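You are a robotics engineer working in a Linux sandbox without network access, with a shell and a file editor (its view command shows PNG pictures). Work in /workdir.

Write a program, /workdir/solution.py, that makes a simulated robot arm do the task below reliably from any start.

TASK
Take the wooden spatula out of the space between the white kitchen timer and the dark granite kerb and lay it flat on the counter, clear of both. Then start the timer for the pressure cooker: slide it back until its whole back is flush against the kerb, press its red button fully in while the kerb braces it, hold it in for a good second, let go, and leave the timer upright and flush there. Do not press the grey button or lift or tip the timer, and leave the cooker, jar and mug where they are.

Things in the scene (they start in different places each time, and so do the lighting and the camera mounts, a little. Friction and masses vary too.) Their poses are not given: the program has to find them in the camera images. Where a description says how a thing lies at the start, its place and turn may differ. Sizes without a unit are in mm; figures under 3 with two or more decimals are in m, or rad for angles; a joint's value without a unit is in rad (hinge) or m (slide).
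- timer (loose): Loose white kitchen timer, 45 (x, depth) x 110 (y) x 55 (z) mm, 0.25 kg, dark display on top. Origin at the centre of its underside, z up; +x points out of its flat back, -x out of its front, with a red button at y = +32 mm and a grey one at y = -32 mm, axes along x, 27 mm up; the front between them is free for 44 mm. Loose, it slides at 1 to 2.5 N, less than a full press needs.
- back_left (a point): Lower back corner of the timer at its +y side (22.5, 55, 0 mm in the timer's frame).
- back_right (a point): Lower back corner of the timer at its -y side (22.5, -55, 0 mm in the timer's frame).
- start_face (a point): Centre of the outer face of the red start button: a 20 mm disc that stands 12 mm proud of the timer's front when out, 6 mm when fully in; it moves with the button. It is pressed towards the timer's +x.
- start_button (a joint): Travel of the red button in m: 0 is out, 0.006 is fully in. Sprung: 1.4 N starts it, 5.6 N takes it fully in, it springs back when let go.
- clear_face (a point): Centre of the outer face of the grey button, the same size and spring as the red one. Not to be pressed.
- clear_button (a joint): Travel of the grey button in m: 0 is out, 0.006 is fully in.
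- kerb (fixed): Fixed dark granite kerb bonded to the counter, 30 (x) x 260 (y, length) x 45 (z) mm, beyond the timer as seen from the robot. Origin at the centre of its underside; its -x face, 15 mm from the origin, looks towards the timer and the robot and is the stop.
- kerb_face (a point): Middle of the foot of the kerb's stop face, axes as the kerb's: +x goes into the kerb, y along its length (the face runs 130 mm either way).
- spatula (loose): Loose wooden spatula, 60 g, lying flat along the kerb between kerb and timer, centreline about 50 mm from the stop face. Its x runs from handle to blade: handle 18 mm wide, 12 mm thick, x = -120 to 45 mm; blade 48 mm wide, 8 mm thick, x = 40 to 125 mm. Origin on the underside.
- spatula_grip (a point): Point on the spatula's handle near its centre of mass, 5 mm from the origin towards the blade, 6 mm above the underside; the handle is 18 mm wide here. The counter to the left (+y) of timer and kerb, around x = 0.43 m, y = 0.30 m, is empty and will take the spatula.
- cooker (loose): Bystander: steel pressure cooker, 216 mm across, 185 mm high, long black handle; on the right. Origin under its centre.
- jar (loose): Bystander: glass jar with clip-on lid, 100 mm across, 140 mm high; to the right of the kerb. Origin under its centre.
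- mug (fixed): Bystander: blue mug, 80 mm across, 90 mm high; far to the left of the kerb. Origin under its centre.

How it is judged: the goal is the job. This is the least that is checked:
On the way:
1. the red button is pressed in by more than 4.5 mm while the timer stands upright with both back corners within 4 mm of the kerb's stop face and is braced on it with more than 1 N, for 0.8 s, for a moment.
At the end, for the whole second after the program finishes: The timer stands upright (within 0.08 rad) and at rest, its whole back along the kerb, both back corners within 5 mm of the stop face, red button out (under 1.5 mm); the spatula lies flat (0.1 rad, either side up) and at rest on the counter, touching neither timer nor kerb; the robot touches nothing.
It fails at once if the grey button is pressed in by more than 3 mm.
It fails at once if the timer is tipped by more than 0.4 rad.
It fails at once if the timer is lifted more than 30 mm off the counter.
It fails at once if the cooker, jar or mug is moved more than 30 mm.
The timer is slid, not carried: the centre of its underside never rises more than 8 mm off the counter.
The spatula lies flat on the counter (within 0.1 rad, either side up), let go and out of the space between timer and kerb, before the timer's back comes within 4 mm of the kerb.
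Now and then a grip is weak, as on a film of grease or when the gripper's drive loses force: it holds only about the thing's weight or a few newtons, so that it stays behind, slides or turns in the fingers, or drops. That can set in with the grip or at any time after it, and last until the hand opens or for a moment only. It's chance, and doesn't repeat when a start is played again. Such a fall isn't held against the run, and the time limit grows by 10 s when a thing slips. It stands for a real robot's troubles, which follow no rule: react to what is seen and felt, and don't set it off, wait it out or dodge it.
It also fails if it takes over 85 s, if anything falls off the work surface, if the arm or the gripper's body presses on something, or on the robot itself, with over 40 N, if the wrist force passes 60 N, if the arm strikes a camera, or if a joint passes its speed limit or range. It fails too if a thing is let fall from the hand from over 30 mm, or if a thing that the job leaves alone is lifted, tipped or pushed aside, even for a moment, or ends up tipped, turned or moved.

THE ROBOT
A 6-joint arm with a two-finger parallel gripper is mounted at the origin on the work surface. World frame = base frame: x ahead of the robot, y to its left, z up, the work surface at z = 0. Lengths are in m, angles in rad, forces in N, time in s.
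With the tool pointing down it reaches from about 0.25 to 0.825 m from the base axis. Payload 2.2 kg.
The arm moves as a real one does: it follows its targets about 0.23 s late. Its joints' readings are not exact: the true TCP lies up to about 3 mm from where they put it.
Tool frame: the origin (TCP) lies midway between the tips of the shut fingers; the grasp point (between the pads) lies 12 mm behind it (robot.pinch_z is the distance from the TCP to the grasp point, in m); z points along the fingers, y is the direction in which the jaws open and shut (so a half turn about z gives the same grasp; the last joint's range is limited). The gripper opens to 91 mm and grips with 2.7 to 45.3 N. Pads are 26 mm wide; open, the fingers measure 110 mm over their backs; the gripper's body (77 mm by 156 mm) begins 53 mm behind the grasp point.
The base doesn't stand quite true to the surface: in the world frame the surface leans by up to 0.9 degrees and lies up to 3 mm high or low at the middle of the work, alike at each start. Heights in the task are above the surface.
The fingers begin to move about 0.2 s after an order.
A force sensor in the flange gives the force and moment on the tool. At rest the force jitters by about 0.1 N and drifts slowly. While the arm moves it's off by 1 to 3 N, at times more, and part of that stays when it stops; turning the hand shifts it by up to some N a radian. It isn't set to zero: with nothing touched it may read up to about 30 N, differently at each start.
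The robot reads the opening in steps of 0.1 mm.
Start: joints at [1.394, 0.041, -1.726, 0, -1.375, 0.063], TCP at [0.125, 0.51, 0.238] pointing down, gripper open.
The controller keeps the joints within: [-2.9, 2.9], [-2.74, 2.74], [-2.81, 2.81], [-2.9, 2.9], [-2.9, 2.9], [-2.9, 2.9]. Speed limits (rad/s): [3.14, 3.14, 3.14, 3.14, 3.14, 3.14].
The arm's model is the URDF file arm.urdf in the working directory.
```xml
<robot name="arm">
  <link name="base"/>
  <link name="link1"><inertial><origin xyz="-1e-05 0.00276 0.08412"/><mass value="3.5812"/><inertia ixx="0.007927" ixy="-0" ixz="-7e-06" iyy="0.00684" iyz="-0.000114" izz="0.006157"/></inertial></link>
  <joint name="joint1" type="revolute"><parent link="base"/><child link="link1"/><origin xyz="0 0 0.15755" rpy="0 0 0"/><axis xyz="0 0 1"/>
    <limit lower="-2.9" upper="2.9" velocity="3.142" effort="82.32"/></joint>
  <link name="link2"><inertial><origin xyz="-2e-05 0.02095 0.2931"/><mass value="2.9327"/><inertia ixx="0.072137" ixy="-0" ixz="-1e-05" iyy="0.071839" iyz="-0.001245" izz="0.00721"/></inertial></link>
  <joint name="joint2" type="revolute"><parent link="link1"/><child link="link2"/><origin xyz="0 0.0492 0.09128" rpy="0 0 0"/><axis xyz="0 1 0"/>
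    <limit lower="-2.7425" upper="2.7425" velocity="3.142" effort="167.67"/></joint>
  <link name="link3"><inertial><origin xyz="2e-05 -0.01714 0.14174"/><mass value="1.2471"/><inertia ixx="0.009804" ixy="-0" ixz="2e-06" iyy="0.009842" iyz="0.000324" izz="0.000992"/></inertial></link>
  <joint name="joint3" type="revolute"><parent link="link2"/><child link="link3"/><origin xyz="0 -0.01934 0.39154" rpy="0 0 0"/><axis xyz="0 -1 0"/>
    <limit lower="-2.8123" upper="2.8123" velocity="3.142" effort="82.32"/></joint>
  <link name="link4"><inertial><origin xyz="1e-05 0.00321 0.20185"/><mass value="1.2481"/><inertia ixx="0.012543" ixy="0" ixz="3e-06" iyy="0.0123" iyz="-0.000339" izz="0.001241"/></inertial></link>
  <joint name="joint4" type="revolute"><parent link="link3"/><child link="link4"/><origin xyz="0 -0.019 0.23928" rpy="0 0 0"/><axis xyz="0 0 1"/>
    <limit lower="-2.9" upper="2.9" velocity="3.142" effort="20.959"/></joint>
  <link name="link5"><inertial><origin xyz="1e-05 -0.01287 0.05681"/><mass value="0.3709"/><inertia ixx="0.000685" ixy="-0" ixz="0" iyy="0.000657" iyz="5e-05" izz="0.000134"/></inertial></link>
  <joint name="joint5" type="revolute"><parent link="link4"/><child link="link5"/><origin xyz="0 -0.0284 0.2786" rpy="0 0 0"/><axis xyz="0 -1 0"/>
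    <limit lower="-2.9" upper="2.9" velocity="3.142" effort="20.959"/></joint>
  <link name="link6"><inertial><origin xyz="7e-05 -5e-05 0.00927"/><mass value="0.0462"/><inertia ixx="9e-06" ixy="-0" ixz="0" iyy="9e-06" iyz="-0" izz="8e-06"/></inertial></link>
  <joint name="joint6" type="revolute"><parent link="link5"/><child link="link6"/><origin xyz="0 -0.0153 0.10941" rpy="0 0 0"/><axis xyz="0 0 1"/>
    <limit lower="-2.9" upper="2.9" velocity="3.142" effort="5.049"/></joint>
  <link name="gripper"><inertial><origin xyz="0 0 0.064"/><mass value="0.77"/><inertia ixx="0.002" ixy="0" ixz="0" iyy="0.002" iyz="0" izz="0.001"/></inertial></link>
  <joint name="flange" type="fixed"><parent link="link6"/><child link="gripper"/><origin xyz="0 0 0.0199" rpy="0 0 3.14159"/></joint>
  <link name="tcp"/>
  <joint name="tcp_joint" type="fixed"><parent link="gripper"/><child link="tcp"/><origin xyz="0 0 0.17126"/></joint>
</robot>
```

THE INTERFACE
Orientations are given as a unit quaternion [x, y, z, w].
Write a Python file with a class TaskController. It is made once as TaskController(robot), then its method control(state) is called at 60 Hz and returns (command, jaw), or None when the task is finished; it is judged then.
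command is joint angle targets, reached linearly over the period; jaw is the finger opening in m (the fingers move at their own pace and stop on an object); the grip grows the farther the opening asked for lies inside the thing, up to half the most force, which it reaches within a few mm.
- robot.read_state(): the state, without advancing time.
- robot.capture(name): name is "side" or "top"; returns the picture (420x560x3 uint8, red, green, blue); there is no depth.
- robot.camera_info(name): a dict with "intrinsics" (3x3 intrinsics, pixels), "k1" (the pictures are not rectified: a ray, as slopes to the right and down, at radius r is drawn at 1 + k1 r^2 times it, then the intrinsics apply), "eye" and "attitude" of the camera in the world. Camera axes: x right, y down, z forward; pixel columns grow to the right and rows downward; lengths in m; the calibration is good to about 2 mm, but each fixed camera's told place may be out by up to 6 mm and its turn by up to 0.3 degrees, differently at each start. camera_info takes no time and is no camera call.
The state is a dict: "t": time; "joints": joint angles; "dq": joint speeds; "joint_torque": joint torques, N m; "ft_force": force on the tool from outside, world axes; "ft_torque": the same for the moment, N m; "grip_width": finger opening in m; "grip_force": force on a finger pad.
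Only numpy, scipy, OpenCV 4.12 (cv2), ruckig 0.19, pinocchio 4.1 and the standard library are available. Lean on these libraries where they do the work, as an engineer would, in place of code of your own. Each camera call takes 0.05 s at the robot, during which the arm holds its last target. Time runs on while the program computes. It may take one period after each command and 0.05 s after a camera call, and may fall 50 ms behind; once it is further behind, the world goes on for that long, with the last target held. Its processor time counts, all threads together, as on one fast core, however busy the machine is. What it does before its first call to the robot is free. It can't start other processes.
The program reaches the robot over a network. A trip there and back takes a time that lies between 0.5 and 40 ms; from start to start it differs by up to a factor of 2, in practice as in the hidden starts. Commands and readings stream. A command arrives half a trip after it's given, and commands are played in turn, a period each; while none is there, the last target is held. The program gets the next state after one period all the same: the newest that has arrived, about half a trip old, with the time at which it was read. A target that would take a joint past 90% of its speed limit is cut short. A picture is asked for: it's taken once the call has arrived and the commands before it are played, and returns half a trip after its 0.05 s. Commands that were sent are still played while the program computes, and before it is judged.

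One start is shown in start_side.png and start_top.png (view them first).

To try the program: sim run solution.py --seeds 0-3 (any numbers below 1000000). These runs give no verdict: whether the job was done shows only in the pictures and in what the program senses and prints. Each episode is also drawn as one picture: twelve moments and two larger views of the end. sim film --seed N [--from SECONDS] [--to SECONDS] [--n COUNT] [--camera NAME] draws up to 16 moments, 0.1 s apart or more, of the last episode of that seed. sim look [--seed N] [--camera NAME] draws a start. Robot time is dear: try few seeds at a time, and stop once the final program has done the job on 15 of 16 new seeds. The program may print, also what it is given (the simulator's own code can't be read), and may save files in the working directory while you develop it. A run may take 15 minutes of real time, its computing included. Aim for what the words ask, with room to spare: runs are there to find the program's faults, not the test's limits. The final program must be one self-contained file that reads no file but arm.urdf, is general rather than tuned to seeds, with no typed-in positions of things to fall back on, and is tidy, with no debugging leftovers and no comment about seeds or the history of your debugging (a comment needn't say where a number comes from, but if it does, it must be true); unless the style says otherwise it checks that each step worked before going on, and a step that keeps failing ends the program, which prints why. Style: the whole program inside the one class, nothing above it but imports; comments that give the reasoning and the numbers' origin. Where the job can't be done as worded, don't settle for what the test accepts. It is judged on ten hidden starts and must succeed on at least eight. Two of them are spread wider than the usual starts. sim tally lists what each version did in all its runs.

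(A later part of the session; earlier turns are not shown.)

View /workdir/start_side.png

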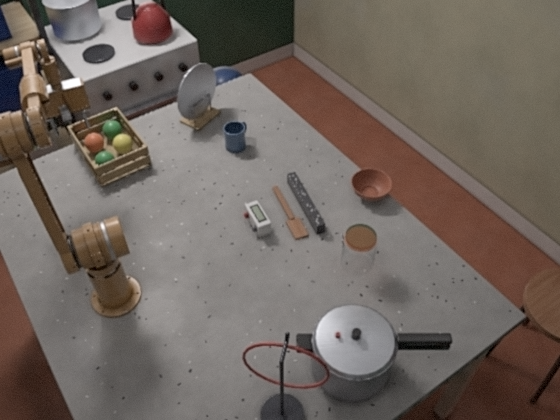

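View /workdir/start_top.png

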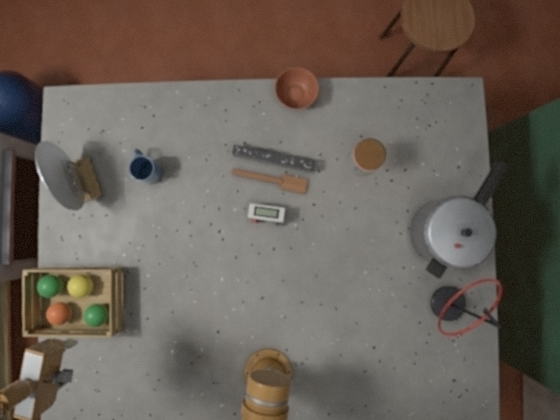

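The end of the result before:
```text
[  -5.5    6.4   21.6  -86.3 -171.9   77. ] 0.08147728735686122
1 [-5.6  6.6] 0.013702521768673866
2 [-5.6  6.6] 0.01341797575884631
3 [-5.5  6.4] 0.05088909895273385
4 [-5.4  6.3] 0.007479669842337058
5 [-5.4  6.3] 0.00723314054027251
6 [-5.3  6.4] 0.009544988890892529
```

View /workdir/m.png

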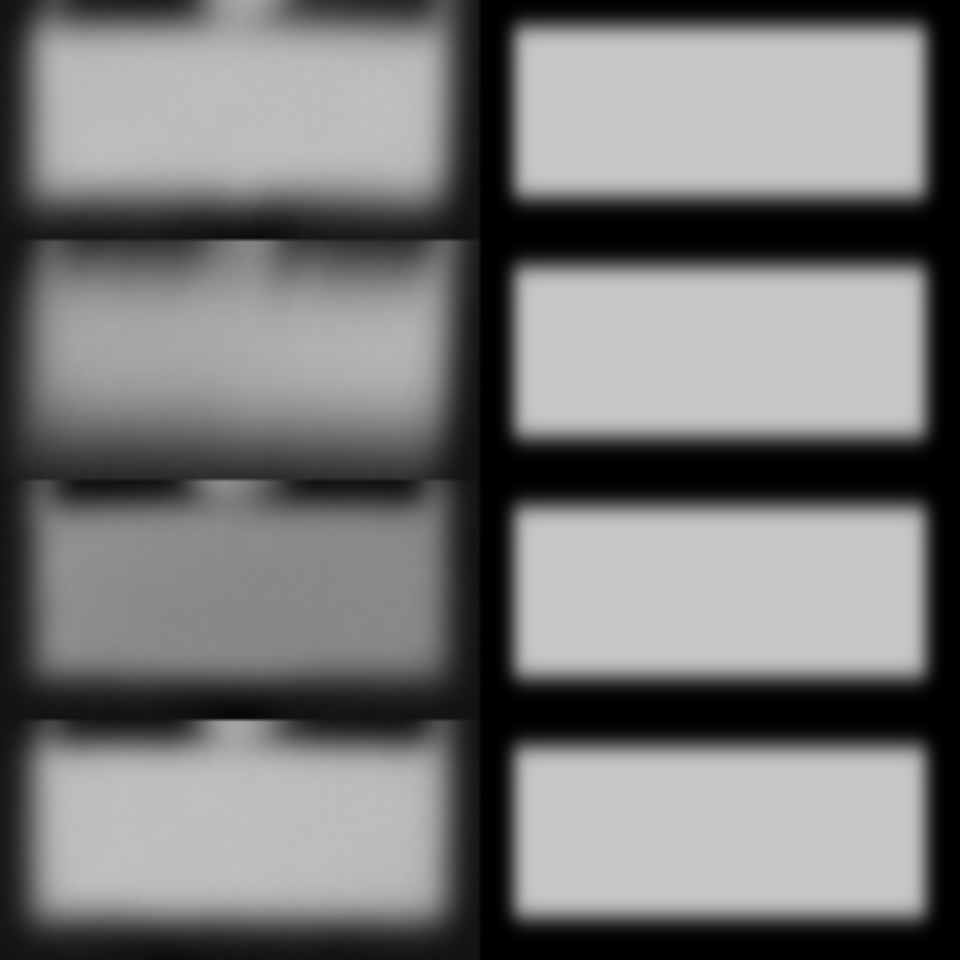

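```bash
cd /workdir; cat > solution.py <<'E'
import itertools
from collections import deque, namedtuple

import cv2
import numpy as np
import pinocchio as pin
import ruckig
from scipy import ndimage, optimize, sparse, special
from scipy.sparse.csgraph import dijkstra
from scipy.spatial.transform import Rotation


class TaskController:
    """Clears the spatula away, slides the timer to the kerb and presses its red button.

    The top camera finds the things, once its offset has been measured on the robot's own hand.
    Heights and stops are found by touch. The job is a generator that yields once a control period.
    A thing's pose is (x, y, yaw); the hand's is (x, y, z, yaw, tilt), where yaw is the heading of
    the tool's x axis and a positive tilt makes the fingertips lead along that heading.
    """

    class Failure(Exception):
        """A step that cannot be made to work; the message says why."""

    PERIOD = 1 / 60

    # What a thing looks like from above: rectangles (x0, x1, y0, y1, shade) in its own frame at a
    # height, with a margin of surroundings and the blur of the pictures. Colour is more blurred
    # than brightness. The outlines are the task's; the timer's display (dark frame, grey glass)
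    # was measured in rectified pictures. A correlation under min_match is not believed.
    Model = namedtuple("Model", "name height margin blur min_match shades")
    TIMER = Model("timer", 0.055, 0.003, 0.0022, 0.7,
                  ((-0.0225, 0.0225, -0.055, 0.055, 1.0),
                   (-0.014, 0.014, -0.038, 0.038, -1.6),
                   (-0.010, 0.010, -0.032, 0.032, 1.0)))
    KERB = Model("kerb", 0.045, 0.014, 0.005, 0.6, ((-0.015, 0.015, -0.13, 0.13, 1.0),))
    SPATULA = Model("spatula", 0.009, 0.014, 0.004, 0.75,
                    ((-0.12, 0.04, -0.009, 0.009, 1.0), (0.04, 0.125, -0.024, 0.024, 1.0)))
    # The orange face of the gripper's body, fitted to pictures of it in four poses: it lies in the
    # plane x = height of the tool frame, and its rectangle is given in the tool's z and y.
    HAND = Model("hand", 0.0216, 0.012, 0.004, 0.85, ((-0.172, -0.0863, -0.077, 0.077, 1.0),))

    # The part of the counter that is searched and mapped, and the size of a cell (about a pixel).
    AREA_LOW, AREA_HIGH, CELL = np.array([0.27, -0.30]), np.array([0.84, 0.56]), 0.003
    # The empty place that the task names for the spatula.
    FREE_SPOT = np.array([0.43, 0.30])
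    # Here the arm hides none of the things and shows the camera its orange face. The turned poses
    # are for when a light glares on that face.
    VIEW_POSES = np.array([[0.41, 0.0, 0.14, 0.0, 0.6],
                           [0.42, 0.08, 0.14, -0.7, 0.6],
                           [0.42, -0.02, 0.14, 0.5, 0.5]])
    TRAVEL_HEIGHT = 0.12  # the fingertips clear timer (55 mm), kerb (45 mm) and mug (90 mm)

    # The hand pushes tilted, so that only the fingertips' leading edge touches and the camera
    # still sees the timer's top. That edge is half a pad (13 mm) from the TCP.
    PUSH_TILT = 0.38
    TIP_AHEAD, TIP_ABOVE = 0.013 * np.cos(PUSH_TILT), 0.013 * np.sin(PUSH_TILT)
    # Sliding at up to 2.5 N under a weight of 2.45 N, the timer would tip if pushed above 22 mm.
    PUSH_HEIGHT = 0.015
    HALF_DEPTH, HALF_WIDTH = 0.0225, 0.055
    BUTTON_Y, BUTTON_Z, BUTTON_OUT, BUTTON_IN = 0.032, 0.027, 0.012, 0.006

    def __init__(self, robot):
        self.robot = robot
        self.arm = pin.buildModelFromUrdf("arm.urdf")
        self.arm_data = self.arm.createData()
        self.tcp = self.arm.getFrameId("tcp")
        self.camera = dict(robot.camera_info("top"))
        self.state = robot.read_state()
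        self.joints = np.array(self.state["joints"], dtype=float)
        position, rotation = self.forward(self.joints)
        self.hand = np.r_[position, np.arctan2(rotation[1, 0], rotation[0, 0]), 0.0]
        self.jaw = 0.046
        self.forces = deque(maxlen=12)
        self.force_zero = np.zeros(3)
        self.counter_z = None
        self.timer = self.kerb = self.spatula = self.bystanders = None
        self.steps = self.job()

    def control(self, state):
        self.state = state
        self.forces.append(np.array(state["ft_force"]))
        try:
            next(self.steps)
        except StopIteration:
            return None
        except self.Failure as reason:
            self.report(f"giving up: {reason}")
            return None
        return self.joints.copy(), self.jaw

    def report(self, message):
        print(f"{self.state['t']:5.1f} s  {message}")

    # ---------------------------------------------------------------- the job

    def job(self):
        yield from self.survey()
        yield from self.clear_spatula()
        for _ in range(3):
            front = yield from self.seat_timer()
            pressed = yield from self.press_button(front)
            yield from self.move(self.beside(self.timer, -0.06, self.BUTTON_Y, 0.09), 0.15)
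            yield from self.wait(0.4)
            self.track_timer()
            if pressed and self.is_flush():
                self.report("done: the timer is started and stands flush against the kerb")
                return
        raise self.Failure("the red button could not be pressed home with the timer flush")

    def survey(self):
        """Finds everything in a picture taken while the arm is still out of the way."""
        picture = self.photograph(4)
        yield from self.calibrate()
        self.timer = self.find(self.TIMER, picture, np.arange(-1.0, 1.01, 0.1))
        self.kerb = self.find(self.KERB, picture, np.arange(-0.72, 0.73, 0.06))
        self.spatula = self.find(self.SPATULA, picture, np.arange(-np.pi, np.pi, 0.08))
        self.bystanders = self.map_bystanders(picture)
        self.report(f"timer {self.timer.round(3)}, kerb {self.kerb.round(3)}, "
                    f"spatula {self.spatula.round(3)}")
        if not 0 < self.gaps().min() < 0.3:
            raise self.Failure("what was taken for the kerb does not lie behind the timer")

    # ---------------------------------------------------------------- the spatula

    def clear_spatula(self):
        """Moves the spatula until the camera shows it lying clear; a slip just means another go."""
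        for _ in range(4):
            yield from self.move_spatula()
            yield from self.move(self.at_height(self.TRAVEL_HEIGHT), 0.3)
            yield from self.move(self.VIEW_POSES[0], 0.4)
            yield from self.wait(0.4)
            picture = self.photograph(2)
            self.timer = self.find(self.TIMER, picture, self.timer[2] + np.arange(-0.4, 0.41, 0.1))
            # Its full outline only matches when it lies flat.
            self.spatula = self.find(self.SPATULA, picture, np.arange(-np.pi, np.pi, 0.08))
            room = self.read_map(self.distances(self.lane()),
                                 self.place(self.spatula, self.spatula_outline())).min()
            self.report(f"spatula at {self.spatula.round(3)}, {room * 1e3:.0f} mm out of the way")
            if room > 0.03 and np.linalg.norm(self.spatula[:2] - self.FREE_SPOT) < 0.12:
                return
        raise self.Failure("the spatula could not be moved out of the way")

    def move_spatula(self):
        # Of the two equal grasps, take the one that keeps joint 6 well inside its range.
        yaw = (self.spatula[2] + 0.6) % np.pi - 0.6
        grip = np.r_[self.place(self.spatula, [0.005, 0]), yaw]
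        obstacles = self.distances(self.bystanders | self.footprint(self.TIMER, self.timer, 0.012)
                                   | self.footprint(self.KERB, self.kerb))
        route, room = self.plan_carry(grip, obstacles)

        # Open no wider than lets the 9.5 mm fingers pass the neighbours with 5 mm to spare.
        self.jaw = np.clip(2 * (self.read_map(obstacles, grip[None, :2])[0] - 0.0145), 0.028, 0.046)
        yield from self.move([*grip[:2], 0.09, yaw, 0], 0.35)
        yield from self.wait(0.2)
        # The counter may lie 3 mm high, lean by 0.9 degrees and be misread by 3 mm more.
        yield from self.lower(0.013 if self.counter_z is None else self.counter_z + 0.006)
        self.counter_z = (yield from self.touch_down())[2]
        yield from self.move(self.at_height(self.counter_z + 0.002), 0.05)
        self.jaw = 0.008
        yield from self.wait(0.8)
        if not self.is_holding():
            self.report(f"no handle in the fingers: opening {self.state['grip_width'] * 1e3:.1f} mm")
            yield from self.release()
            return

        # Carried low round the timer, a spatula that slips lands flat on the counter and not on
        # top of something. It goes over the top only where there is no room to go round.
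        height = self.counter_z + 0.02 if room > 0.008 else self.TRAVEL_HEIGHT
        yield from self.move(self.at_height(height), 0.08)
        yield from self.wait(0.25)
        self.tare()
        route = [[x, y, height, heading, 0] for x, y, heading in route]
        # Turning and moving the hand shifts the force reading by several N without any contact.
        arrived = yield from self.move(
            route, 0.14, lambda: not self.is_holding() or np.linalg.norm(self.force()) > 15)
        if not arrived:
            self.report("the spatula slipped or caught on something")
        yield from self.wait(0.2)
        if self.state["grip_width"] > 0.012:
            yield from self.lower(self.counter_z + 0.009)
            yield from self.touch_down()
        yield from self.release()

    def is_holding(self):
        """The handle is 18 mm wide."""
        return 0.014 < self.state["grip_width"] < 0.023

    def release(self):
        self.jaw = max(self.state["grip_width"], 0.018) + 0.016
        yield from self.wait(0.55)

    def spatula_outline(self):
        handle = self.grid(np.linspace(-0.12, 0.03, 9), [-0.009, 0.009])
        blade = self.grid(np.linspace(0.04, 0.125, 5), [-0.024, 0, 0.024])
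        return np.vstack([handle.reshape(-1, 2), blade.reshape(-1, 2)])

    def lane(self):
        """Map of the counter that the timer, the pushing fingers and the kerb take up."""
        return self.hull(np.vstack([self.corners(self.TIMER, self.timer),
                                    self.corners(self.KERB, self.kerb),
                                    self.place(self.timer, [[-0.08, -0.02], [-0.08, 0.02]])]))

    def plan_carry(self, grip, obstacles):
        """Cheapest way over a lattice of (x, y, yaw) to the free spot, and the room along it."""
        blade_side = np.sign(np.cos(self.spatula[2] - grip[2]))
        fingers = self.grid([-0.013, 0.013], [-0.019, 0.019]).reshape(-1, 2)
        carried = np.vstack([(self.spatula_outline() - [0.005, 0]) * blade_side, fingers])
        # The gripper's body passes over timer and kerb, but not over the bystanders.
        body = self.grid([-0.055, 0.022], np.linspace(-0.078, 0.078, 5)).reshape(-1, 2)
        tall, lane = self.distances(self.bystanders), self.distances(self.lane())

        def room(distances, points, poses):
            cos, sin = np.cos(poses[..., 2:]), np.sin(poses[..., 2:])
            spots = np.stack([poses[..., :1] + cos * points[:, 0] - sin * points[:, 1],
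                              poses[..., 1:2] + sin * points[:, 0] + cos * points[:, 1]], axis=-1)
            return self.read_map(distances, spots).min(axis=-1)

        step = np.array([0.01, 0.01, 0.08])
        ends = np.array([grip, [*self.FREE_SPOT, np.pi / 2]])
        below = np.ceil((grip - ends.min(axis=0) + [0.05, 0.04, 0.4]) / step).astype(int)
        above = np.ceil((ends.max(axis=0) - grip + [0.04, 0.08, 0.6]) / step).astype(int)
        nodes = grip + step * self.grid(*map(np.arange, -below, above + 1))
        index = np.arange(nodes[..., 0].size).reshape(nodes.shape[:3])
        nodes = nodes.reshape(-1, 3)
        free = np.minimum(room(obstacles, carried, nodes), room(tall, body, nodes))
        toll = 1 + (0.03 / (free + 0.002))**4

        # An angle counts as the way that the spatula's ends, 0.12 m out, go.
        metric = np.array([1, 1, 0.12])
        tails, heads, costs = [], [], []
        for shift in itertools.product((-1, 0, 1), repeat=3):
            if shift > (0, 0, 0):
                tail = index[tuple(slice(max(-s, 0), n - max(s, 0))
                                   for s, n in zip(shift, index.shape))].ravel()
                head = tail + np.dot(shift, index.strides) // index.itemsize
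                tails.append(tail)
                heads.append(head)
                costs.append((toll[tail] + toll[head]) * np.linalg.norm(shift * step * metric))
        graph = sparse.csr_matrix((np.concatenate(costs), (np.concatenate(tails), np.concatenate(heads))),
                                  shape=(len(nodes),) * 2)
        _, previous = dijkstra(graph, directed=False, indices=index[tuple(below)],
                               return_predecessors=True)

        # The goal is the pose nearest the free spot that leaves the timer's lane 50 mm of room.
        shortfall = np.maximum(0.05 - room(lane, carried, nodes), 0) + np.maximum(0.03 - free, 0)
        chain = [np.argmin(np.linalg.norm((nodes - ends[1]) * metric, axis=1) + 10 * shortfall)]
        while previous[chain[-1]] >= 0:
            chain.append(previous[chain[-1]])
        route = np.pad(nodes[chain[::-1]], ((6, 6), (0, 0)), mode="edge")
        route = ndimage.gaussian_filter1d(route, 1.5, axis=0, mode="nearest")
        # Where it lies now it may be close to something; only the way on from there counts.
        away = np.linalg.norm((route - grip) * metric, axis=1) > 0.015
        return route, room(obstacles, carried, route)[away].min(initial=1.0)

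    # ---------------------------------------------------------------- the timer

    def beside(self, timer, ahead, left, height):
        """Hand pose with the fingertips' leading edge so far from the middle of a timer's front."""
        xy = self.place(timer, [ahead - self.HALF_DEPTH - self.TIP_AHEAD, left])
        return np.r_[xy, self.counter_z + height - self.TIP_ABOVE, timer[2], self.PUSH_TILT]

    def gaps(self):
        """Distances of the timer's two back corners from the kerb's stop face."""
        back = self.place(self.timer, [[self.HALF_DEPTH, self.HALF_WIDTH],
                                       [self.HALF_DEPTH, -self.HALF_WIDTH]])
        return -0.015 - self.relative(self.kerb, back)[:, 0]

    def is_flush(self):
        """Square to the kerb and at it, as far as 3 mm pixels tell, and within its 260 mm."""
        gaps, along = self.gaps(), self.relative(self.kerb, self.timer[:2])[1]
        self.report(f"timer's back corners {(gaps * 1e3).round(1)} mm from the kerb, "
                    f"{along * 1e3:.0f} mm from its middle")
        return np.ptp(gaps) < 0.003 and abs(gaps.mean()) < 0.004 and abs(along) < 0.075

    def seat_timer(self):
        """Slides the timer flush. Returns how far along the kerb's normal the TCP met its front."""
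        yield from self.move(self.beside(self.timer, -0.025, 0, 0.08), 0.25)
        yield from self.wait(0.2)
        yield from self.lower(self.beside(self.timer, 0, 0, self.PUSH_HEIGHT)[2])
        for _ in range(10):
            if self.gaps().min() > 0.016:
                yield from self.push_stroke()
                continue
            front = yield from self.push_home()
            if front is not None and self.is_flush():
                return front
        raise self.Failure("the timer will not come flush against the kerb")

    def push_stroke(self):
        """One arc of at most 45 mm that squares the timer to the kerb, then a look at the result.

        A box sliding on its corners, c = 59 mm from its centre, follows an arc of curvature k and
        drifts sideways by d per unit of advance when the push acts -(k c^2 + d HALF_DEPTH) to the
        left of its centre. It stays square on the fingertips while that point lies between their
        edges, 9.5 mm either way. Shifting them by up to 4 mm adds a margin, and still leaves
        8 mm to the buttons.
        """
        way = self.gaps().mean() - 0.01
        length = min(0.045, self.gaps().min() - 0.008)
        turn = self.kerb[2] - self.timer[2]
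        curvature = np.clip(turn / max(0.75 * way, length), -5, 5)
        # Drift towards the kerb's middle as far as the turn leaves room for it.
        along = self.relative(self.kerb, self.timer[:2])[1] - 0.4 * turn * way
        drift = np.clip(-(along - np.clip(along, -0.02, 0.02)) / way, -0.2, 0.2)
        lever = np.clip(curvature * 0.059**2 + drift * self.HALF_DEPTH, -0.009, 0.009)
        drift = (lever - curvature * 0.059**2) / self.HALF_DEPTH
        left = -lever * 4 / 9

        yield from self.move(self.beside(self.timer, -0.003, left, self.PUSH_HEIGHT), 0.06)
        yield from self.wait(0.25)
        self.tare()
        pose, arc = self.timer, []
        for _ in range(11):
            arc.append(self.beside(pose, 0, left, self.PUSH_HEIGHT))
            pose = np.r_[self.place(pose, np.array([1, drift]) * length / 10),
                         pose[2] + curvature * length / 10]
        # Sliding takes 2.5 N at most, and the reading may be 3 N off in motion.
        if not (yield from self.move(arc, 0.04, lambda: np.linalg.norm(self.force()) > 9)):
            self.report("the timer met something on its way")
        yield from self.wait(0.4)
        self.track_timer()

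    def push_home(self):
        """Pushes the last millimetres until the kerb is felt, which also squares the timer."""
        yield from self.move(self.beside(self.timer, -0.003, 0, self.PUSH_HEIGHT), 0.06)
        yield from self.wait(0.4)
        self.tare()
        normal = self.kerb_normal()
        near = self.hand + np.r_[normal * max(self.gaps().min(), 0), 0, 0]
        near[3] = self.kerb[2]
        yield from self.move(near, 0.015, lambda: -self.force() @ normal > 7)
        # 7 N is well over what sliding takes, so only the kerb can cause it.
        stop = yield from self.creep(normal, 0.004, 7, np.ptp(self.gaps()) + 0.015)
        yield from self.move(self.hand - np.r_[normal * 0.02, 0, 0], 0.05)
        yield from self.wait(0.3)
        self.track_timer()
        return None if stop is None else stop @ normal

    def press_button(self, front):
        """Presses the red button to its stop and holds it; True if force and depth bear that out."""
        self.jaw = 0.0
        seated = np.r_[self.timer[:2], self.kerb[2]]
        normal = self.kerb_normal()
        start = self.beside(seated, 0, self.BUTTON_Y, self.BUTTON_Z)
        # The felt front is more exact than the seen one.
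        start[:3] += normal * (front - start[:3] @ normal - self.BUTTON_OUT - 0.004)
        yield from self.move(start - np.r_[normal * 0.005, 0, 0], 0.08)
        yield from self.move(start, 0.03)
        yield from self.wait(0.5)
        self.tare()

        # The spring is fully in at 5.6 N. Aiming for 11 N and counting the time above 8 N allows
        # for the sensor's drift; 1.5 s is "a good second".
        held = 0.0
        if (yield from self.creep(normal, 0.004, 8, 0.018)) is not None:
            for _ in range(round(5 / self.PERIOD)):
                push = -self.force() @ normal
                held = held + self.PERIOD if push > 8 else 0.0
                if held >= 1.5:
                    break
                speed = np.clip(0.0003 * (11 - push), -0.002, 0.002)
                self.aim(self.hand + np.r_[normal * speed * self.PERIOD, 0, 0])
                yield
        proud = front - self.position() @ normal
        self.report(f"red button held {held:.1f} s at {-self.force() @ normal:.1f} N, "
                    f"{proud * 1e3:.1f} mm proud of the front")
        yield from self.move(start - np.r_[normal * 0.005, 0, 0], 0.03)
        return held >= 1.5 and abs(proud - self.BUTTON_IN) < 0.0025

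    def kerb_normal(self):
        return np.array([np.cos(self.kerb[2]), np.sin(self.kerb[2]), 0])

    # ---------------------------------------------------------------- moving and feeling

    def forward(self, joints):
        pin.framesForwardKinematics(self.arm, self.arm_data, np.asarray(joints))
        frame = self.arm_data.oMf[self.tcp]
        return frame.translation.copy(), frame.rotation.copy()

    def position(self):
        return self.forward(self.state["joints"])[0]

    def at_height(self, z):
        return np.r_[self.hand[:2], z, self.hand[3:]]

    def aim(self, hand):
        """Sets the joint targets for a hand pose near the last one, by Newton's method."""
        goal = Rotation.from_euler("ZYX", [hand[3], -hand[4], np.pi]).as_matrix()
        joints = self.joints.copy()
        for _ in range(3):
            position, rotation = self.forward(joints)
            jacobian = pin.computeFrameJacobian(self.arm, self.arm_data, joints, self.tcp,
                                                pin.LOCAL_WORLD_ALIGNED)
            joints += np.linalg.solve(jacobian, np.r_[hand[:3] - position, pin.log3(goal @ rotation.T)])
        if np.any(np.abs(joints) > self.arm.upperPositionLimit - 0.02):
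            raise self.Failure(f"the hand pose {np.round(hand, 3)} is out of the joints' range")
        self.joints, self.hand = joints, np.array(hand)

    def wait(self, seconds):
        for _ in range(round(seconds / self.PERIOD)):
            yield

    def move(self, poses, speed, alarm=lambda: False):
        """Goes through one or more hand poses. Stops where it is and returns False on an alarm."""
        poses = np.vstack([self.hand, poses])
        # A radian counts as 0.25 m, which keeps the joints under half their speed limit.
        steps = np.linalg.norm(np.diff(poses, axis=0) * [1, 1, 1, 0.25, 0.25], axis=1)
        way = np.r_[0, np.cumsum(steps + 1e-9)]
        limits = ruckig.InputParameter(1)
        limits.target_position = [way[-1]]
        limits.max_velocity, limits.max_acceleration, limits.max_jerk = [speed], [0.9], [6.0]
        profile = ruckig.Trajectory(1)
        ruckig.Ruckig(1).calculate(limits, profile)
        for t in np.arange(self.PERIOD, profile.duration + self.PERIOD, self.PERIOD):
            if alarm():
                # The arm is 0.23 s behind its targets: take back the lead, or it would press on.
                self.aim(np.r_[self.position(), self.hand[3:]])
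                return False
            along = profile.at_time(min(t, profile.duration))[0][0]
            self.aim(np.array([np.interp(along, way, column) for column in poses.T]))
            yield
        return True

    def creep(self, direction, speed, force, reach):
        """Advances until something pushes back with that force; returns where, or None.

        Contacts are stiff (17 N/mm was measured on the counter), so this has to be slow.
        """
        for _ in range(round(reach / speed / self.PERIOD)):
            if -self.force() @ direction > force:
                stop = self.position()
                self.aim(self.hand + np.r_[direction * ((stop - self.hand[:3]) @ direction), 0, 0])
                return stop
            self.aim(self.hand + np.r_[direction * speed * self.PERIOD, 0, 0])
            yield
        return None

    def lower(self, z):
        """Goes straight down through what should be free space."""
        self.tare()
        if not (yield from self.move(self.at_height(z), 0.09, lambda: self.force()[2] > 10)):
            self.report("the hand met something on its way down")
        yield from self.wait(0.35)

    def touch_down(self):
        self.tare()
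        stop = yield from self.creep(np.array([0, 0, -1.0]), 0.006, 2.5, 0.028)
        if stop is None:
            raise self.Failure("the counter was not felt where it should be")
        return stop

    def tare(self):
        self.force_zero = np.mean(self.forces, axis=0)

    def force(self):
        """Change of the force on the tool since the last tare, over three readings."""
        return np.mean(list(self.forces)[-3:], axis=0) - self.force_zero

    # ---------------------------------------------------------------- seeing

    def photograph(self, count):
        """Several frames are averaged against pixel noise."""
        return np.mean([self.robot.capture("top") for _ in range(count)], axis=0)

    def sample(self, image, points):
        """The image's values where the camera sees the given world points."""
        camera = self.camera
        ray = (points - camera["eye"]) @ Rotation.from_quat(camera["attitude"]).as_matrix()
        slope = ray[..., :2] / ray[..., 2:]
        slope *= 1 + camera["k1"] * np.sum(slope**2, axis=-1, keepdims=True)
        pixel = slope * np.diag(camera["intrinsics"])[:2] + camera["intrinsics"][:2, 2]
        return ndimage.map_coordinates(image, [pixel[..., 1], pixel[..., 0]], order=1, mode="nearest")

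    def sample_level(self, image, xy, height):
        return self.sample(image, np.concatenate([xy, np.full_like(xy[..., :1], height)], axis=-1))

    def blueness(self, picture):
        """log(blue / red) less the counter's own: this ignores shadows and the light's tint."""
        blue = np.log((picture[..., 2] + 1) / (picture[..., 0] + 1))
        return blue - np.median(self.sample_level(blue, self.cells()[::4, ::4], 0.0))

    def feature(self, model, picture):
        """The image in which a thing stands out: the timer is bright, granite bluish, wood red."""
        if model is self.TIMER:
            return picture.mean(axis=2)
        if model is self.KERB:
            return np.clip(self.blueness(picture), -0.02, 0.15)
        return np.clip(-self.blueness(picture), 0.03, 0.7)

    def template(self, model, step):
        """Points over a model, in its own frame, and the blurred shade expected at each."""
        x0, x1, y0, y1 = self.bounds(model, model.margin)
        xy = self.grid(np.arange(x0, x1, step), np.arange(y0, y1, step))

        def band(axis, low, high):
            return (special.ndtr((xy[..., axis] - low) / model.blur)
                    - special.ndtr((xy[..., axis] - high) / model.blur))

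        return xy, sum(shade * band(0, a, b) * band(1, c, d) for a, b, c, d, shade in model.shades)

    def align(self, observe, shade, guess, reach):
        """Parameters (x, y, ...) near a guess at which observe() best correlates with a template."""
        def unit(values):
            values = values.ravel() - values.mean()
            return values / (np.linalg.norm(values) + 1e-9)

        expected = unit(shade)

        def misfit(parameters):
            return unit(observe(parameters)) - expected

        offsets = np.arange(-reach, reach + 1e-6, self.CELL)
        starts = [np.r_[guess[:2] + shift, guess[2:]] for shift in itertools.product(offsets, repeat=2)]
        fit = optimize.least_squares(misfit, min(starts, key=lambda p: np.sum(misfit(p)**2)),
                                     x_scale=[0.001, 0.001, 0.02][:len(guess)], ftol=1e-5, max_nfev=30)
        # For unit vectors, half the squared difference is one less the correlation.
        return fit.x, 1 - fit.cost

    def find(self, model, picture, yaws):
        """Searches the whole area at the given yaws, then fits the best match to sub-pixel level."""
        image = self.feature(model, picture)
        xy, shade = self.template(model, self.CELL)
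        centre, half = (self.AREA_LOW + self.AREA_HIGH) / 2, (self.AREA_HIGH - self.AREA_LOW) / 2
        cells = int(np.linalg.norm(half) / self.CELL)
        square = self.grid(*[np.arange(-cells, cells + 1) * self.CELL] * 2)
        plan = self.sample_level(image, square + centre, model.height).astype(np.float32)
        # Where the feature is clipped flat, any faint mark would correlate well; a little noise
        # lets only things with real contrast do so.
        plan += np.random.default_rng(0).normal(0, 0.003, plan.shape).astype(np.float32)
        best, guess = -1, None
        for yaw in yaws:
            turned = cv2.warpAffine(plan, cv2.getRotationMatrix2D((cells, cells), -np.degrees(yaw), 1),
                                    plan.shape)
            score = cv2.matchTemplate(turned, shade.astype(np.float32), cv2.TM_CCOEFF_NORMED)
            origin = self.place(np.r_[centre, yaw], square[:score.shape[0], :score.shape[1]] - xy[0, 0])
            score[np.any(np.abs(origin - centre) > half - 0.06, axis=-1)] = -1
            peak = np.unravel_index(score.argmax(), score.shape)
            if score[peak] > best:
                best, guess = score[peak], np.r_[origin[peak], yaw]
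        xy, shade = self.template(model, 0.002)
        pose, match = self.align(lambda p: self.sample_level(image, self.place(p, xy), model.height),
                                 shade, guess, 0)
        if match < model.min_match:
            raise self.Failure(f"the {model.name} is not to be seen (best match {match:.2f})")
        return pose

    def track_timer(self):
        """Finds the timer again. It is near square to the hand, and must match at its own height."""
        self.timer = self.find(self.TIMER, self.photograph(2), self.hand[3] + np.arange(-0.3, 0.31, 0.1))

    def calibrate(self):
        """Shifts the camera's told place until it sees the hand where the joints put it.

        The errors of camera and arm add up to over 10 mm, too much to pass between the buttons.
        """
        zy, shade = self.template(self.HAND, 0.002)
        # The wrist, orange too, joins the middle of the face's upper edge: leave that part out.
        plain = (zy[..., 0] > -0.16) | (np.abs(np.abs(zy[..., 1]) - 0.047) < 0.013)
        zy, shade = zy[plain], shade[plain]
        face = np.c_[np.full(len(zy), self.HAND.height), zy[:, ::-1]]
        for view in self.VIEW_POSES:
            yield from self.move(view, 0.4)
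            yield from self.wait(0.55)
            picture = self.photograph(2)
            orange = picture[..., 0] - picture[..., 2]
            position, rotation = self.forward(self.state["joints"])
            points = face @ rotation.T + position
            shift, match = self.align(lambda s: self.sample(orange, points + np.r_[s, 0]),
                                      shade, np.zeros(2), 0.015)
            self.report(f"camera offset {(shift * 1e3).round(1)} mm, match {match:.2f}")
            if match > self.HAND.min_match and np.linalg.norm(shift) < 0.025:
                self.camera["eye"] = self.camera["eye"] - np.r_[shift, 0]
                return
        raise self.Failure("the camera does not show the hand where the arm holds it")

    # ---------------------------------------------------------------- maps and plane geometry

    def map_bystanders(self, picture):
        """Cells under anything strongly coloured (mug, lid, crate, bowl), taken as 0 to 90 mm tall."""
        colour = np.abs(self.blueness(picture))
        known = (self.footprint(self.SPATULA, self.spatula, 0.025)
                 | self.footprint(self.TIMER, self.timer, 0.035)
                 | self.footprint(self.KERB, self.kerb, 0.015))
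        seen = [self.sample_level(colour, self.cells(), height) > 0.3 for height in (0.0, 0.09)]
        return ndimage.binary_opening(np.any(seen, axis=0) & ~known, iterations=2)

    def cells(self):
        return self.grid(*[np.arange(a, b, self.CELL) for a, b in zip(self.AREA_LOW, self.AREA_HIGH)])

    def hull(self, points):
        """Map of the cells within the convex hull of some points."""
        mask = np.zeros(self.cells().shape[:2], np.uint8)
        polygon = np.round((points - self.AREA_LOW) / self.CELL).astype(np.int32)[:, ::-1]
        return cv2.fillConvexPoly(mask, cv2.convexHull(polygon.copy()), 1) > 0

    def footprint(self, model, pose, margin=0.0):
        return self.hull(self.corners(model, pose, margin))

    def corners(self, model, pose, margin=0.0):
        x0, x1, y0, y1 = self.bounds(model, margin)
        return self.place(pose, self.grid([x0, x1], [y0, y1]).reshape(-1, 2))

    def distances(self, occupied):
        return ndimage.distance_transform_edt(~occupied) * self.CELL

    def read_map(self, values, xy):
        index = np.moveaxis((xy - self.AREA_LOW) / self.CELL, -1, 0)
        return ndimage.map_coordinates(values, index, order=1, mode="nearest")

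    @staticmethod
    def bounds(model, margin):
        x0, x1, y0, y1, _ = np.transpose(model.shades)
        return x0.min() - margin, x1.max() + margin, y0.min() - margin, y1.max() + margin

    @staticmethod
    def grid(*axes):
        return np.stack(np.meshgrid(*axes, indexing="ij"), axis=-1)

    @staticmethod
    def place(pose, points):
        """World xy of points given in the frame of a pose."""
        cos, sin = np.cos(pose[2]), np.sin(pose[2])
        return np.asarray(points) @ [[cos, sin], [-sin, cos]] + pose[:2]

    @staticmethod
    def relative(pose, points):
        """World xy expressed in the frame of a pose."""
        cos, sin = np.cos(pose[2]), np.sin(pose[2])
        return (np.asarray(points) - pose[:2]) @ [[cos, -sin], [sin, cos]]
E
python - <<'E'
s=open('/workdir/solution.py').read()
s=s.replace('''        yield from self.move(self.beside(self.timer, -0.025, 0, 0.08), 0.25)
''','''        self.jaw = 0.0
        yield from self.move(self.beside(self.timer, -0.025, 0, 0.08), 0.25)
''').replace('''        self.jaw = 0.0
        seated''','''        seated''')
open('/workdir/solution.py','w').write(s)
E
cat > off.py <<'E'
import numpy as np,cv2,pickle,glob,time,sys
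from solution import TaskController as T
np.set_printoptions(suppress=True,precision=3,linewidth=170)
d0=pickle.load(open(sorted(glob.glob('data/p_*'))[0],'rb'))
class R:
    def __init__(s,i): s.i=i
    def camera_info(s,n): return s.i
    def read_state(s): return d0['state']
cases=[]
for f in sorted(glob.glob('data/p_*')):
    d=pickle.load(open(f,'rb'));cases.append((f,np.mean(d['top'],0),d['top_info']))
for f in sorted(glob.glob('pics/look_*'),key=lambda f:int(f[10:-4]))[4:]:
    cases.append((f,cv2.imread(f)[...,::-1].astype(float),d0['top_info']))
ims=[]
for f,pic,info in cases[int(sys.argv[1]):int(sys.argv[2])]:
    c=T(R(info));ms=[];al=c.align
    def align(*a):
        r=al(*a);ms.append(r[1]);return r
    c.align=align;t=time.process_time()
    c.timer=c.find(c.TIMER,pic,np.arange(-1.0, 1.01, 0.1));c.kerb=c.find(c.KERB,pic,np.arange(-0.72, 0.73, 0.06));c.spatula=c.find(c.SPATULA,pic,np.arange(-np.pi,np.pi,.08))
    c.bystanders=c.map_bystanders(pic);t1=time.process_time()
    grip=np.r_[c.place(c.spatula,[.005,0]),(c.spatula[2]+.6)%np.pi-.6]
    occ=c.bystanders|c.footprint(c.TIMER,c.timer,.012)|c.footprint(c.KERB,c.kerb)
    route,room=c.plan_carry(grip,c.distances(occ))
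    print(f[-12:],np.array(ms),c.timer,c.kerb,'rel %.2f %.3f'%(c.kerb[2]-c.timer[2],c.relative(c.kerb,c.timer[:2])[1]),c.gaps().min().round(3),'room %.3f'%room,route[-1],'%.1f %.1f'%(t1-t,time.process_time()-t1))
    im=np.dstack([c.sample_level(pic[...,k],c.cells(),0.02) for k in(2,1,0)]);im[occ]=im[occ]*.5+[0,0,120]
    im=cv2.resize(im,None,fx=2,fy=2).astype(np.uint8)
    for p in list(route[::5])+[route[-1]]:
        a=((c.place(p,[[-.12,0],[.125,0]])-c.AREA_LOW)/c.CELL*2).astype(int)[:,::-1];cv2.line(im,tuple(a[0]),tuple(a[1]),(0,255,0))
    ims.append(im[::-1,::-1])
while len(ims)%3: ims.append(ims[0]*0)
cv2.imwrite('m.png',np.vstack([np.hstack(ims[i:i+3]) for i in range(0,len(ims),3)][:5]))
E
OMP_NUM_THREADS=1 OPENBLAS_NUM_THREADS=1 python off.py 0 16
```

View /workdir/m.png

```text
22419116.pkl [0.923 0.941 0.986] [ 0.502  0.014 -0.119] [0.69  0.027 0.057] rel 0.18 -0.003 0.142 room 0.034 [0.426 0.303 1.541] 1.4 0.2
22419485.pkl [0.909 0.939 0.984] [ 0.5    0.043 -0.47 ] [ 0.664 -0.009 -0.239] rel 0.23 0.013 0.122 room 0.019 [0.429 0.297 1.609] 1.3 0.2
22419515.pkl [0.919 0.954 0.983] [ 0.522  0.126 -0.183] [ 0.672  0.054 -0.294] rel -0.11 0.025 0.121 room 0.012 [0.407 0.321 1.462] 1.1 0.2
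22420172.pkl [0.931 0.88  0.911] [ 0.511 -0.02   0.229] [0.685 0.032 0.277] rel 0.05 -0.003 0.141 room 0.034 [0.427 0.296 1.602] 1.5 0.2
s/look_5.png [0.892 0.936 0.982] [ 0.513 -0.011 -0.413] [ 0.678 -0.043 -0.241] rel 0.17 -0.008 0.121 room 0.026 [0.426 0.296 1.565] 1.4 0.2
s/look_6.png [0.957 0.95  0.978] [ 0.479  0.08  -0.315] [ 0.67   0.071 -0.097] rel 0.22 -0.009 0.141 room 0.032 [0.431 0.31  1.535] 1.1 0.1
s/look_7.png [0.915 0.954 0.974] [ 0.471  0.028 -0.146] [ 0.63   0.012 -0.051] rel 0.10 0.008 0.117 room 0.022 [0.425 0.296 1.542] 1.3 0.1
s/look_8.png [0.925 0.957 0.987] [ 0.527  0.054 -0.004] [ 0.702  0.001 -0.165] rel -0.16 0.024 0.135 room 0.005 [0.427 0.302 1.538] 1.4 0.2
s/look_9.png [0.929 0.968 0.979] [0.449 0.075 0.108] [0.61  0.113 0.17 ] rel 0.06 -0.009 0.124 room 0.026 [0.413 0.311 1.394] 1.1 0.1
/look_10.png [0.959 0.886 0.972] [0.516 0.002 0.423] [0.684 0.013 0.218] rel -0.21 0.026 0.119 room 0.026 [0.426 0.299 1.584] 1.0 0.1
/look_11.png [0.919 0.908 0.979] [ 0.46  -0.091 -0.044] [ 0.634 -0.102 -0.224] rel -0.18 -0.029 0.126 room 0.029 [0.425 0.298 1.576] 1.0 0.1
/look_12.png [0.939 0.919 0.982] [ 0.438  0.124 -0.442] [ 0.613  0.054 -0.239] rel 0.20 0.027 0.138 room 0.014 [0.43  0.358 1.56 ] 1.1 0.1
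/look_13.png [0.942 0.93  0.954] [ 0.477  0.106 -0.364] [ 0.659  0.09  -0.175] rel 0.19 -0.016 0.134 room 0.031 [0.426 0.337 1.575] 1.1 0.1
/look_14.png [0.956 0.956 0.976] [ 0.495  0.144 -0.354] [ 0.68   0.097 -0.11 ] rel 0.24 0.027 0.139 room 0.024 [0.389 0.326 1.253] 1.4 0.1
/look_15.png [0.947 0.92  0.972] [0.479 0.03  0.331] [0.647 0.066 0.224] rel -0.11 0.002 0.129 room 0.030 [0.432 0.299 1.597] 1.3 0.1
/look_16.png [0.962 0.829 0.977] [ 0.458  0.079 -0.337] [ 0.631  0.053 -0.269] rel 0.07 -0.021 0.133 room 0.032 [0.431 0.313 1.588] 1.0 0.1
```

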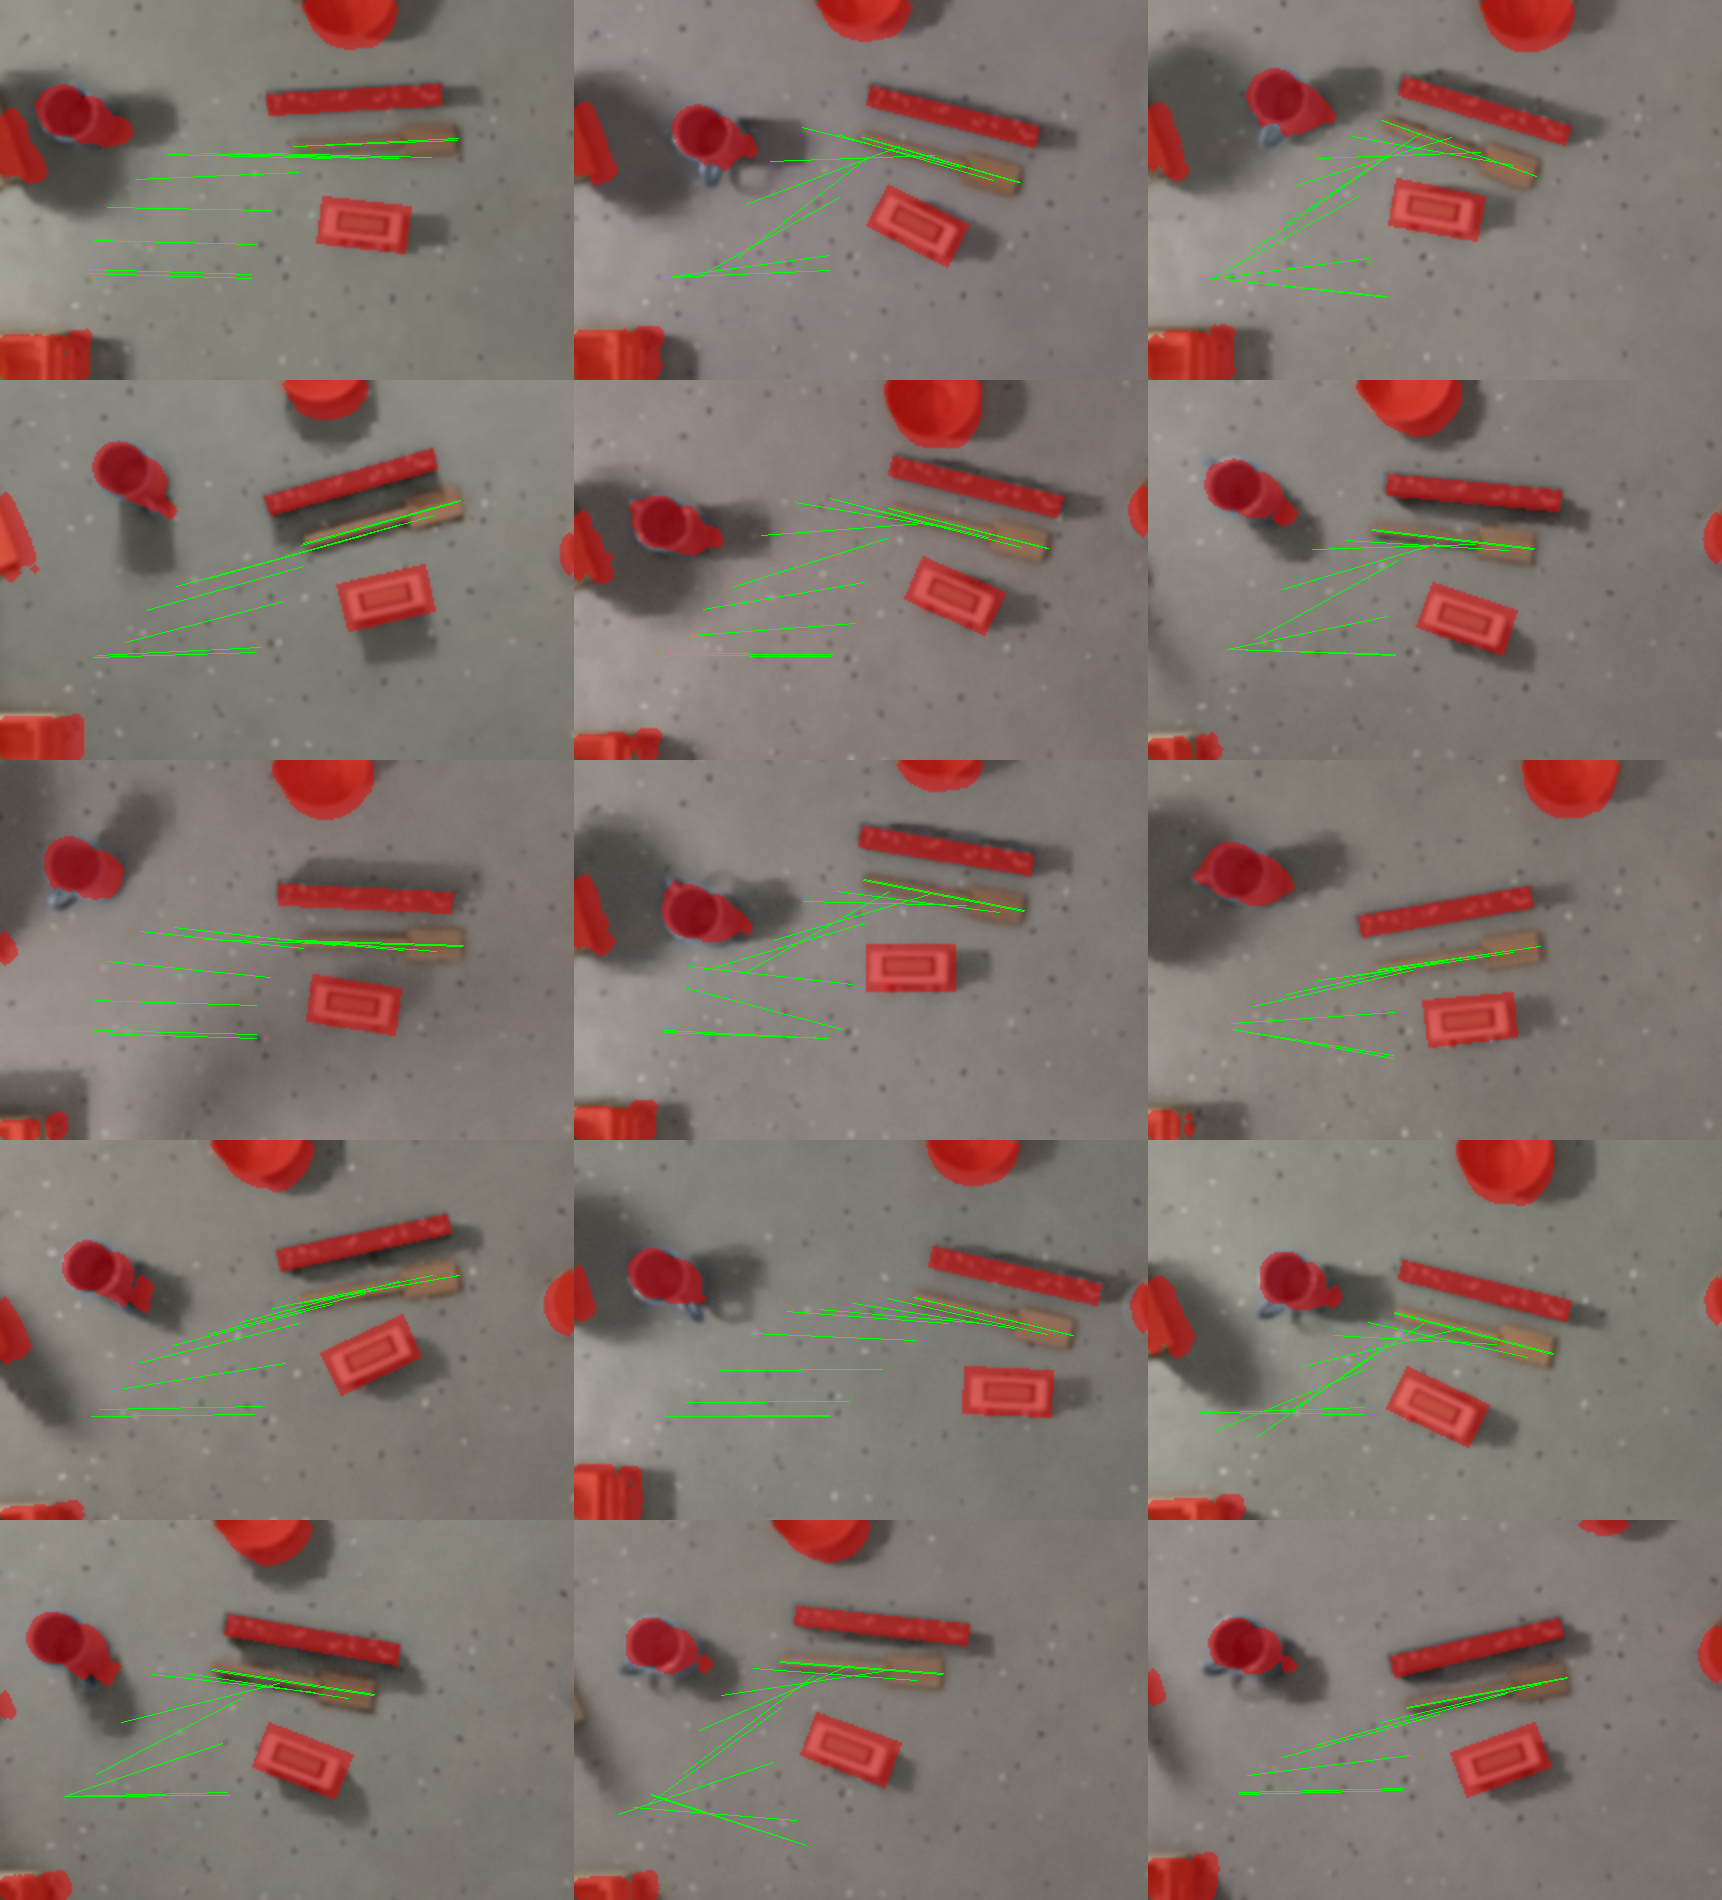

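```bash
cd /workdir; python - <<'E'
s=open('solution.py').read()
a=s.index("    def map_bystanders"); b=s.index("    def cells")
s=s[:a]+'''    def map_bystanders(self, picture):
        """Cells under anything blue or brown (mug, crate, bowl), as seen at half the mug's height."""
        blue = self.sample_level(self.blueness(picture), self.cells(), 0.045)
        known = (self.footprint(self.SPATULA, self.spatula, 0.025)
                 | self.footprint(self.TIMER, self.timer, 0.035)
                 | self.footprint(self.KERB, self.kerb, 0.015))
        return ndimage.binary_opening(((blue > 0.15) | (blue < -0.3)) & ~known)

'''+s[b:]
s=s.replace("[0.05, 0.04, 0.4]","[0.06, 0.06, 0.4]").replace("[0.04, 0.08, 0.6]","[0.04, 0.10, 0.7]")
open('solution.py','w').write(s)
E
cat > tail.py <<'E'

import pickle,time
Base=TaskController
class TaskController(Base):
    def __init__(s,robot):
        s.log=[];s.pics=[];Base.__init__(s,robot)
    def photograph(s,n):
        p=Base.photograph(s,n);s.pics.append((s.state['t'],p.astype(np.uint8),s.robot.capture('side')));return p
    def align(s,*a):
        r=Base.align(s,*a);s.m=r[1];return r
    def track_timer(s):
        Base.track_timer(s)
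        tip=s.relative(s.timer,s.position()[:2])*1e3
        s.report(f"  gaps {(s.gaps()*1e3).round(1)} turn {s.kerb[2]-s.timer[2]:.3f} along {s.relative(s.kerb,s.timer[:2])[1]*1e3:.0f} tcp {tip.round(1)} match {s.m:.2f}")
    def creep(s,*a):
        r=yield from Base.creep(s,*a);s.report(f"  creep {None if r is None else r.round(4)}");return r
    def control(s,st):
        r=Base.control(s,st)
        s.log.append(np.r_[st['t'],s.hand[:3]*1e3,s.position()*1e3,s.force(),st['grip_width']*1e3,st['grip_force']])
        if r is None:
            n="data/r_%d.pkl"%(s.kerb[0]*1e6);print(n)
            pickle.dump(dict(log=np.array(s.log),pics=s.pics,cam=s.camera,side=s.robot.camera_info('side'),kerb=s.kerb,timer=s.timer),open(n,'wb'))
        return r
E
OMP_NUM_THREADS=1 python off.py 0 16 | cut -d' ' -f1,15- | grep -o 'room.*'; cat solution.py tail.py > dev.py; sim run dev.py --seeds 0-1
```

```text
room 0.034 [0.426 0.303 1.541] 1.0 0.2
room 0.017 [0.429 0.297 1.609] 1.2 0.2
room 0.013 [0.407 0.321 1.462] 1.2 0.2
room 0.034 [0.427 0.296 1.602] 1.2 0.2
room 0.026 [0.426 0.296 1.565] 1.1 0.2
room 0.033 [0.431 0.31  1.535] 1.1 0.1
room 0.022 [0.425 0.296 1.542] 1.0 0.2
room 0.018 [0.427 0.302 1.538] 1.1 0.3
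room 0.026 [0.413 0.311 1.394] 1.4 0.1
room 0.026 [0.426 0.299 1.584] 1.4 0.2
room 0.029 [0.425 0.298 1.576] 1.0 0.1
room 0.014 [0.43  0.358 1.56 ] 1.0 0.1
room 0.031 [0.426 0.337 1.575] 1.1 0.1
room 0.025 [0.389 0.326 1.253] 1.0 0.1
room 0.030 [0.432 0.299 1.597] 1.0 0.1
room 0.032 [0.431 0.313 1.588] 1.0 0.1
seed 0: ran (47.45 s, 1.28 s of it while the program computed)
  peaks (forces smoothed over 0.04 s; joint_speed as a share of its limit): {'wrist_N': 11.53, 'joint_speed': 0.47}
  printed:
      3.2 s  camera offset [3.2 2. ] mm, match 0.99
      3.2 s  timer [ 0.519  0.124 -0.183], kerb [ 0.669  0.052 -0.294], spatula [ 0.615  0.094 -1.919]
      9.7 s    creep [0.6136 0.0894 0.0016]
     19.1 s    creep [0.4133 0.3292 0.0016]
     22.9 s  spatula at [ 0.414  0.332 -1.672], 50 mm out of the way
     28.8 s    gaps [85.3 77.7] turn -0.069 along 25 tcp [-34.8   3. ] match 0.92
     31.3 s    gaps [37.9 34.5] turn -0.031 along 25 tcp [-34.9   1.3] match 0.90
     33.4 s    gaps [10.9  8.6] turn -0.020 along 21 tcp [-34.6   3.3] match 0.88
     37.1 s    creep [0.6084 0.0924 0.0117]
     38.0 s    gaps [-1.3 -1.9] turn -0.005 along 21 tcp [-53.   -0.4] match 0.89
     38.0 s  timer's back corners [-1.3 -1.9] mm from the kerb, 21 mm from its middle
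     42.5 s    creep [0.612  0.1253 0.0236]
     44.0 s  red button held 1.5 s at 9.8 N, 6.0 mm proud of the front
     45.9 s    gaps [-1.3 -1.7] turn -0.003 along 21 tcp [-94.3  32.4] match 0.88
     45.9 s  timer's back corners [-1.3 -1.7] mm from the kerb, 21 mm from its middle
     45.9 s  done: the timer is started and stands flush against the kerb
    data/r_669156.pkl
seed 1: stopped at 24.94 s: the force at the wrist passed 60 N (24.94 s, 1.14 s of it while the program computed)
  peaks (forces smoothed over 0.04 s; joint_speed as a share of its limit): {'wrist_N': 63.58, 'joint_speed': 0.65}
  printed:
      3.2 s  camera offset [-4.9  7.7] mm, match 0.98
      3.2 s  timer [ 0.516 -0.028  0.229], kerb [0.69  0.025 0.277], spatula [ 0.631 -0.017 -1.3  ]
      9.9 s    creep [ 0.6324 -0.0221  0.002 ]
     17.6 s    creep [0.4322 0.2976 0.0016]
     21.4 s  spatula at [ 0.428  0.298 -1.526], 134 mm out of the way
seed 0 drawn, picture: /workdir/pics/film_8_0.png
seed 1 drawn, picture: /workdir/pics/film_8_1.png
2 run
```

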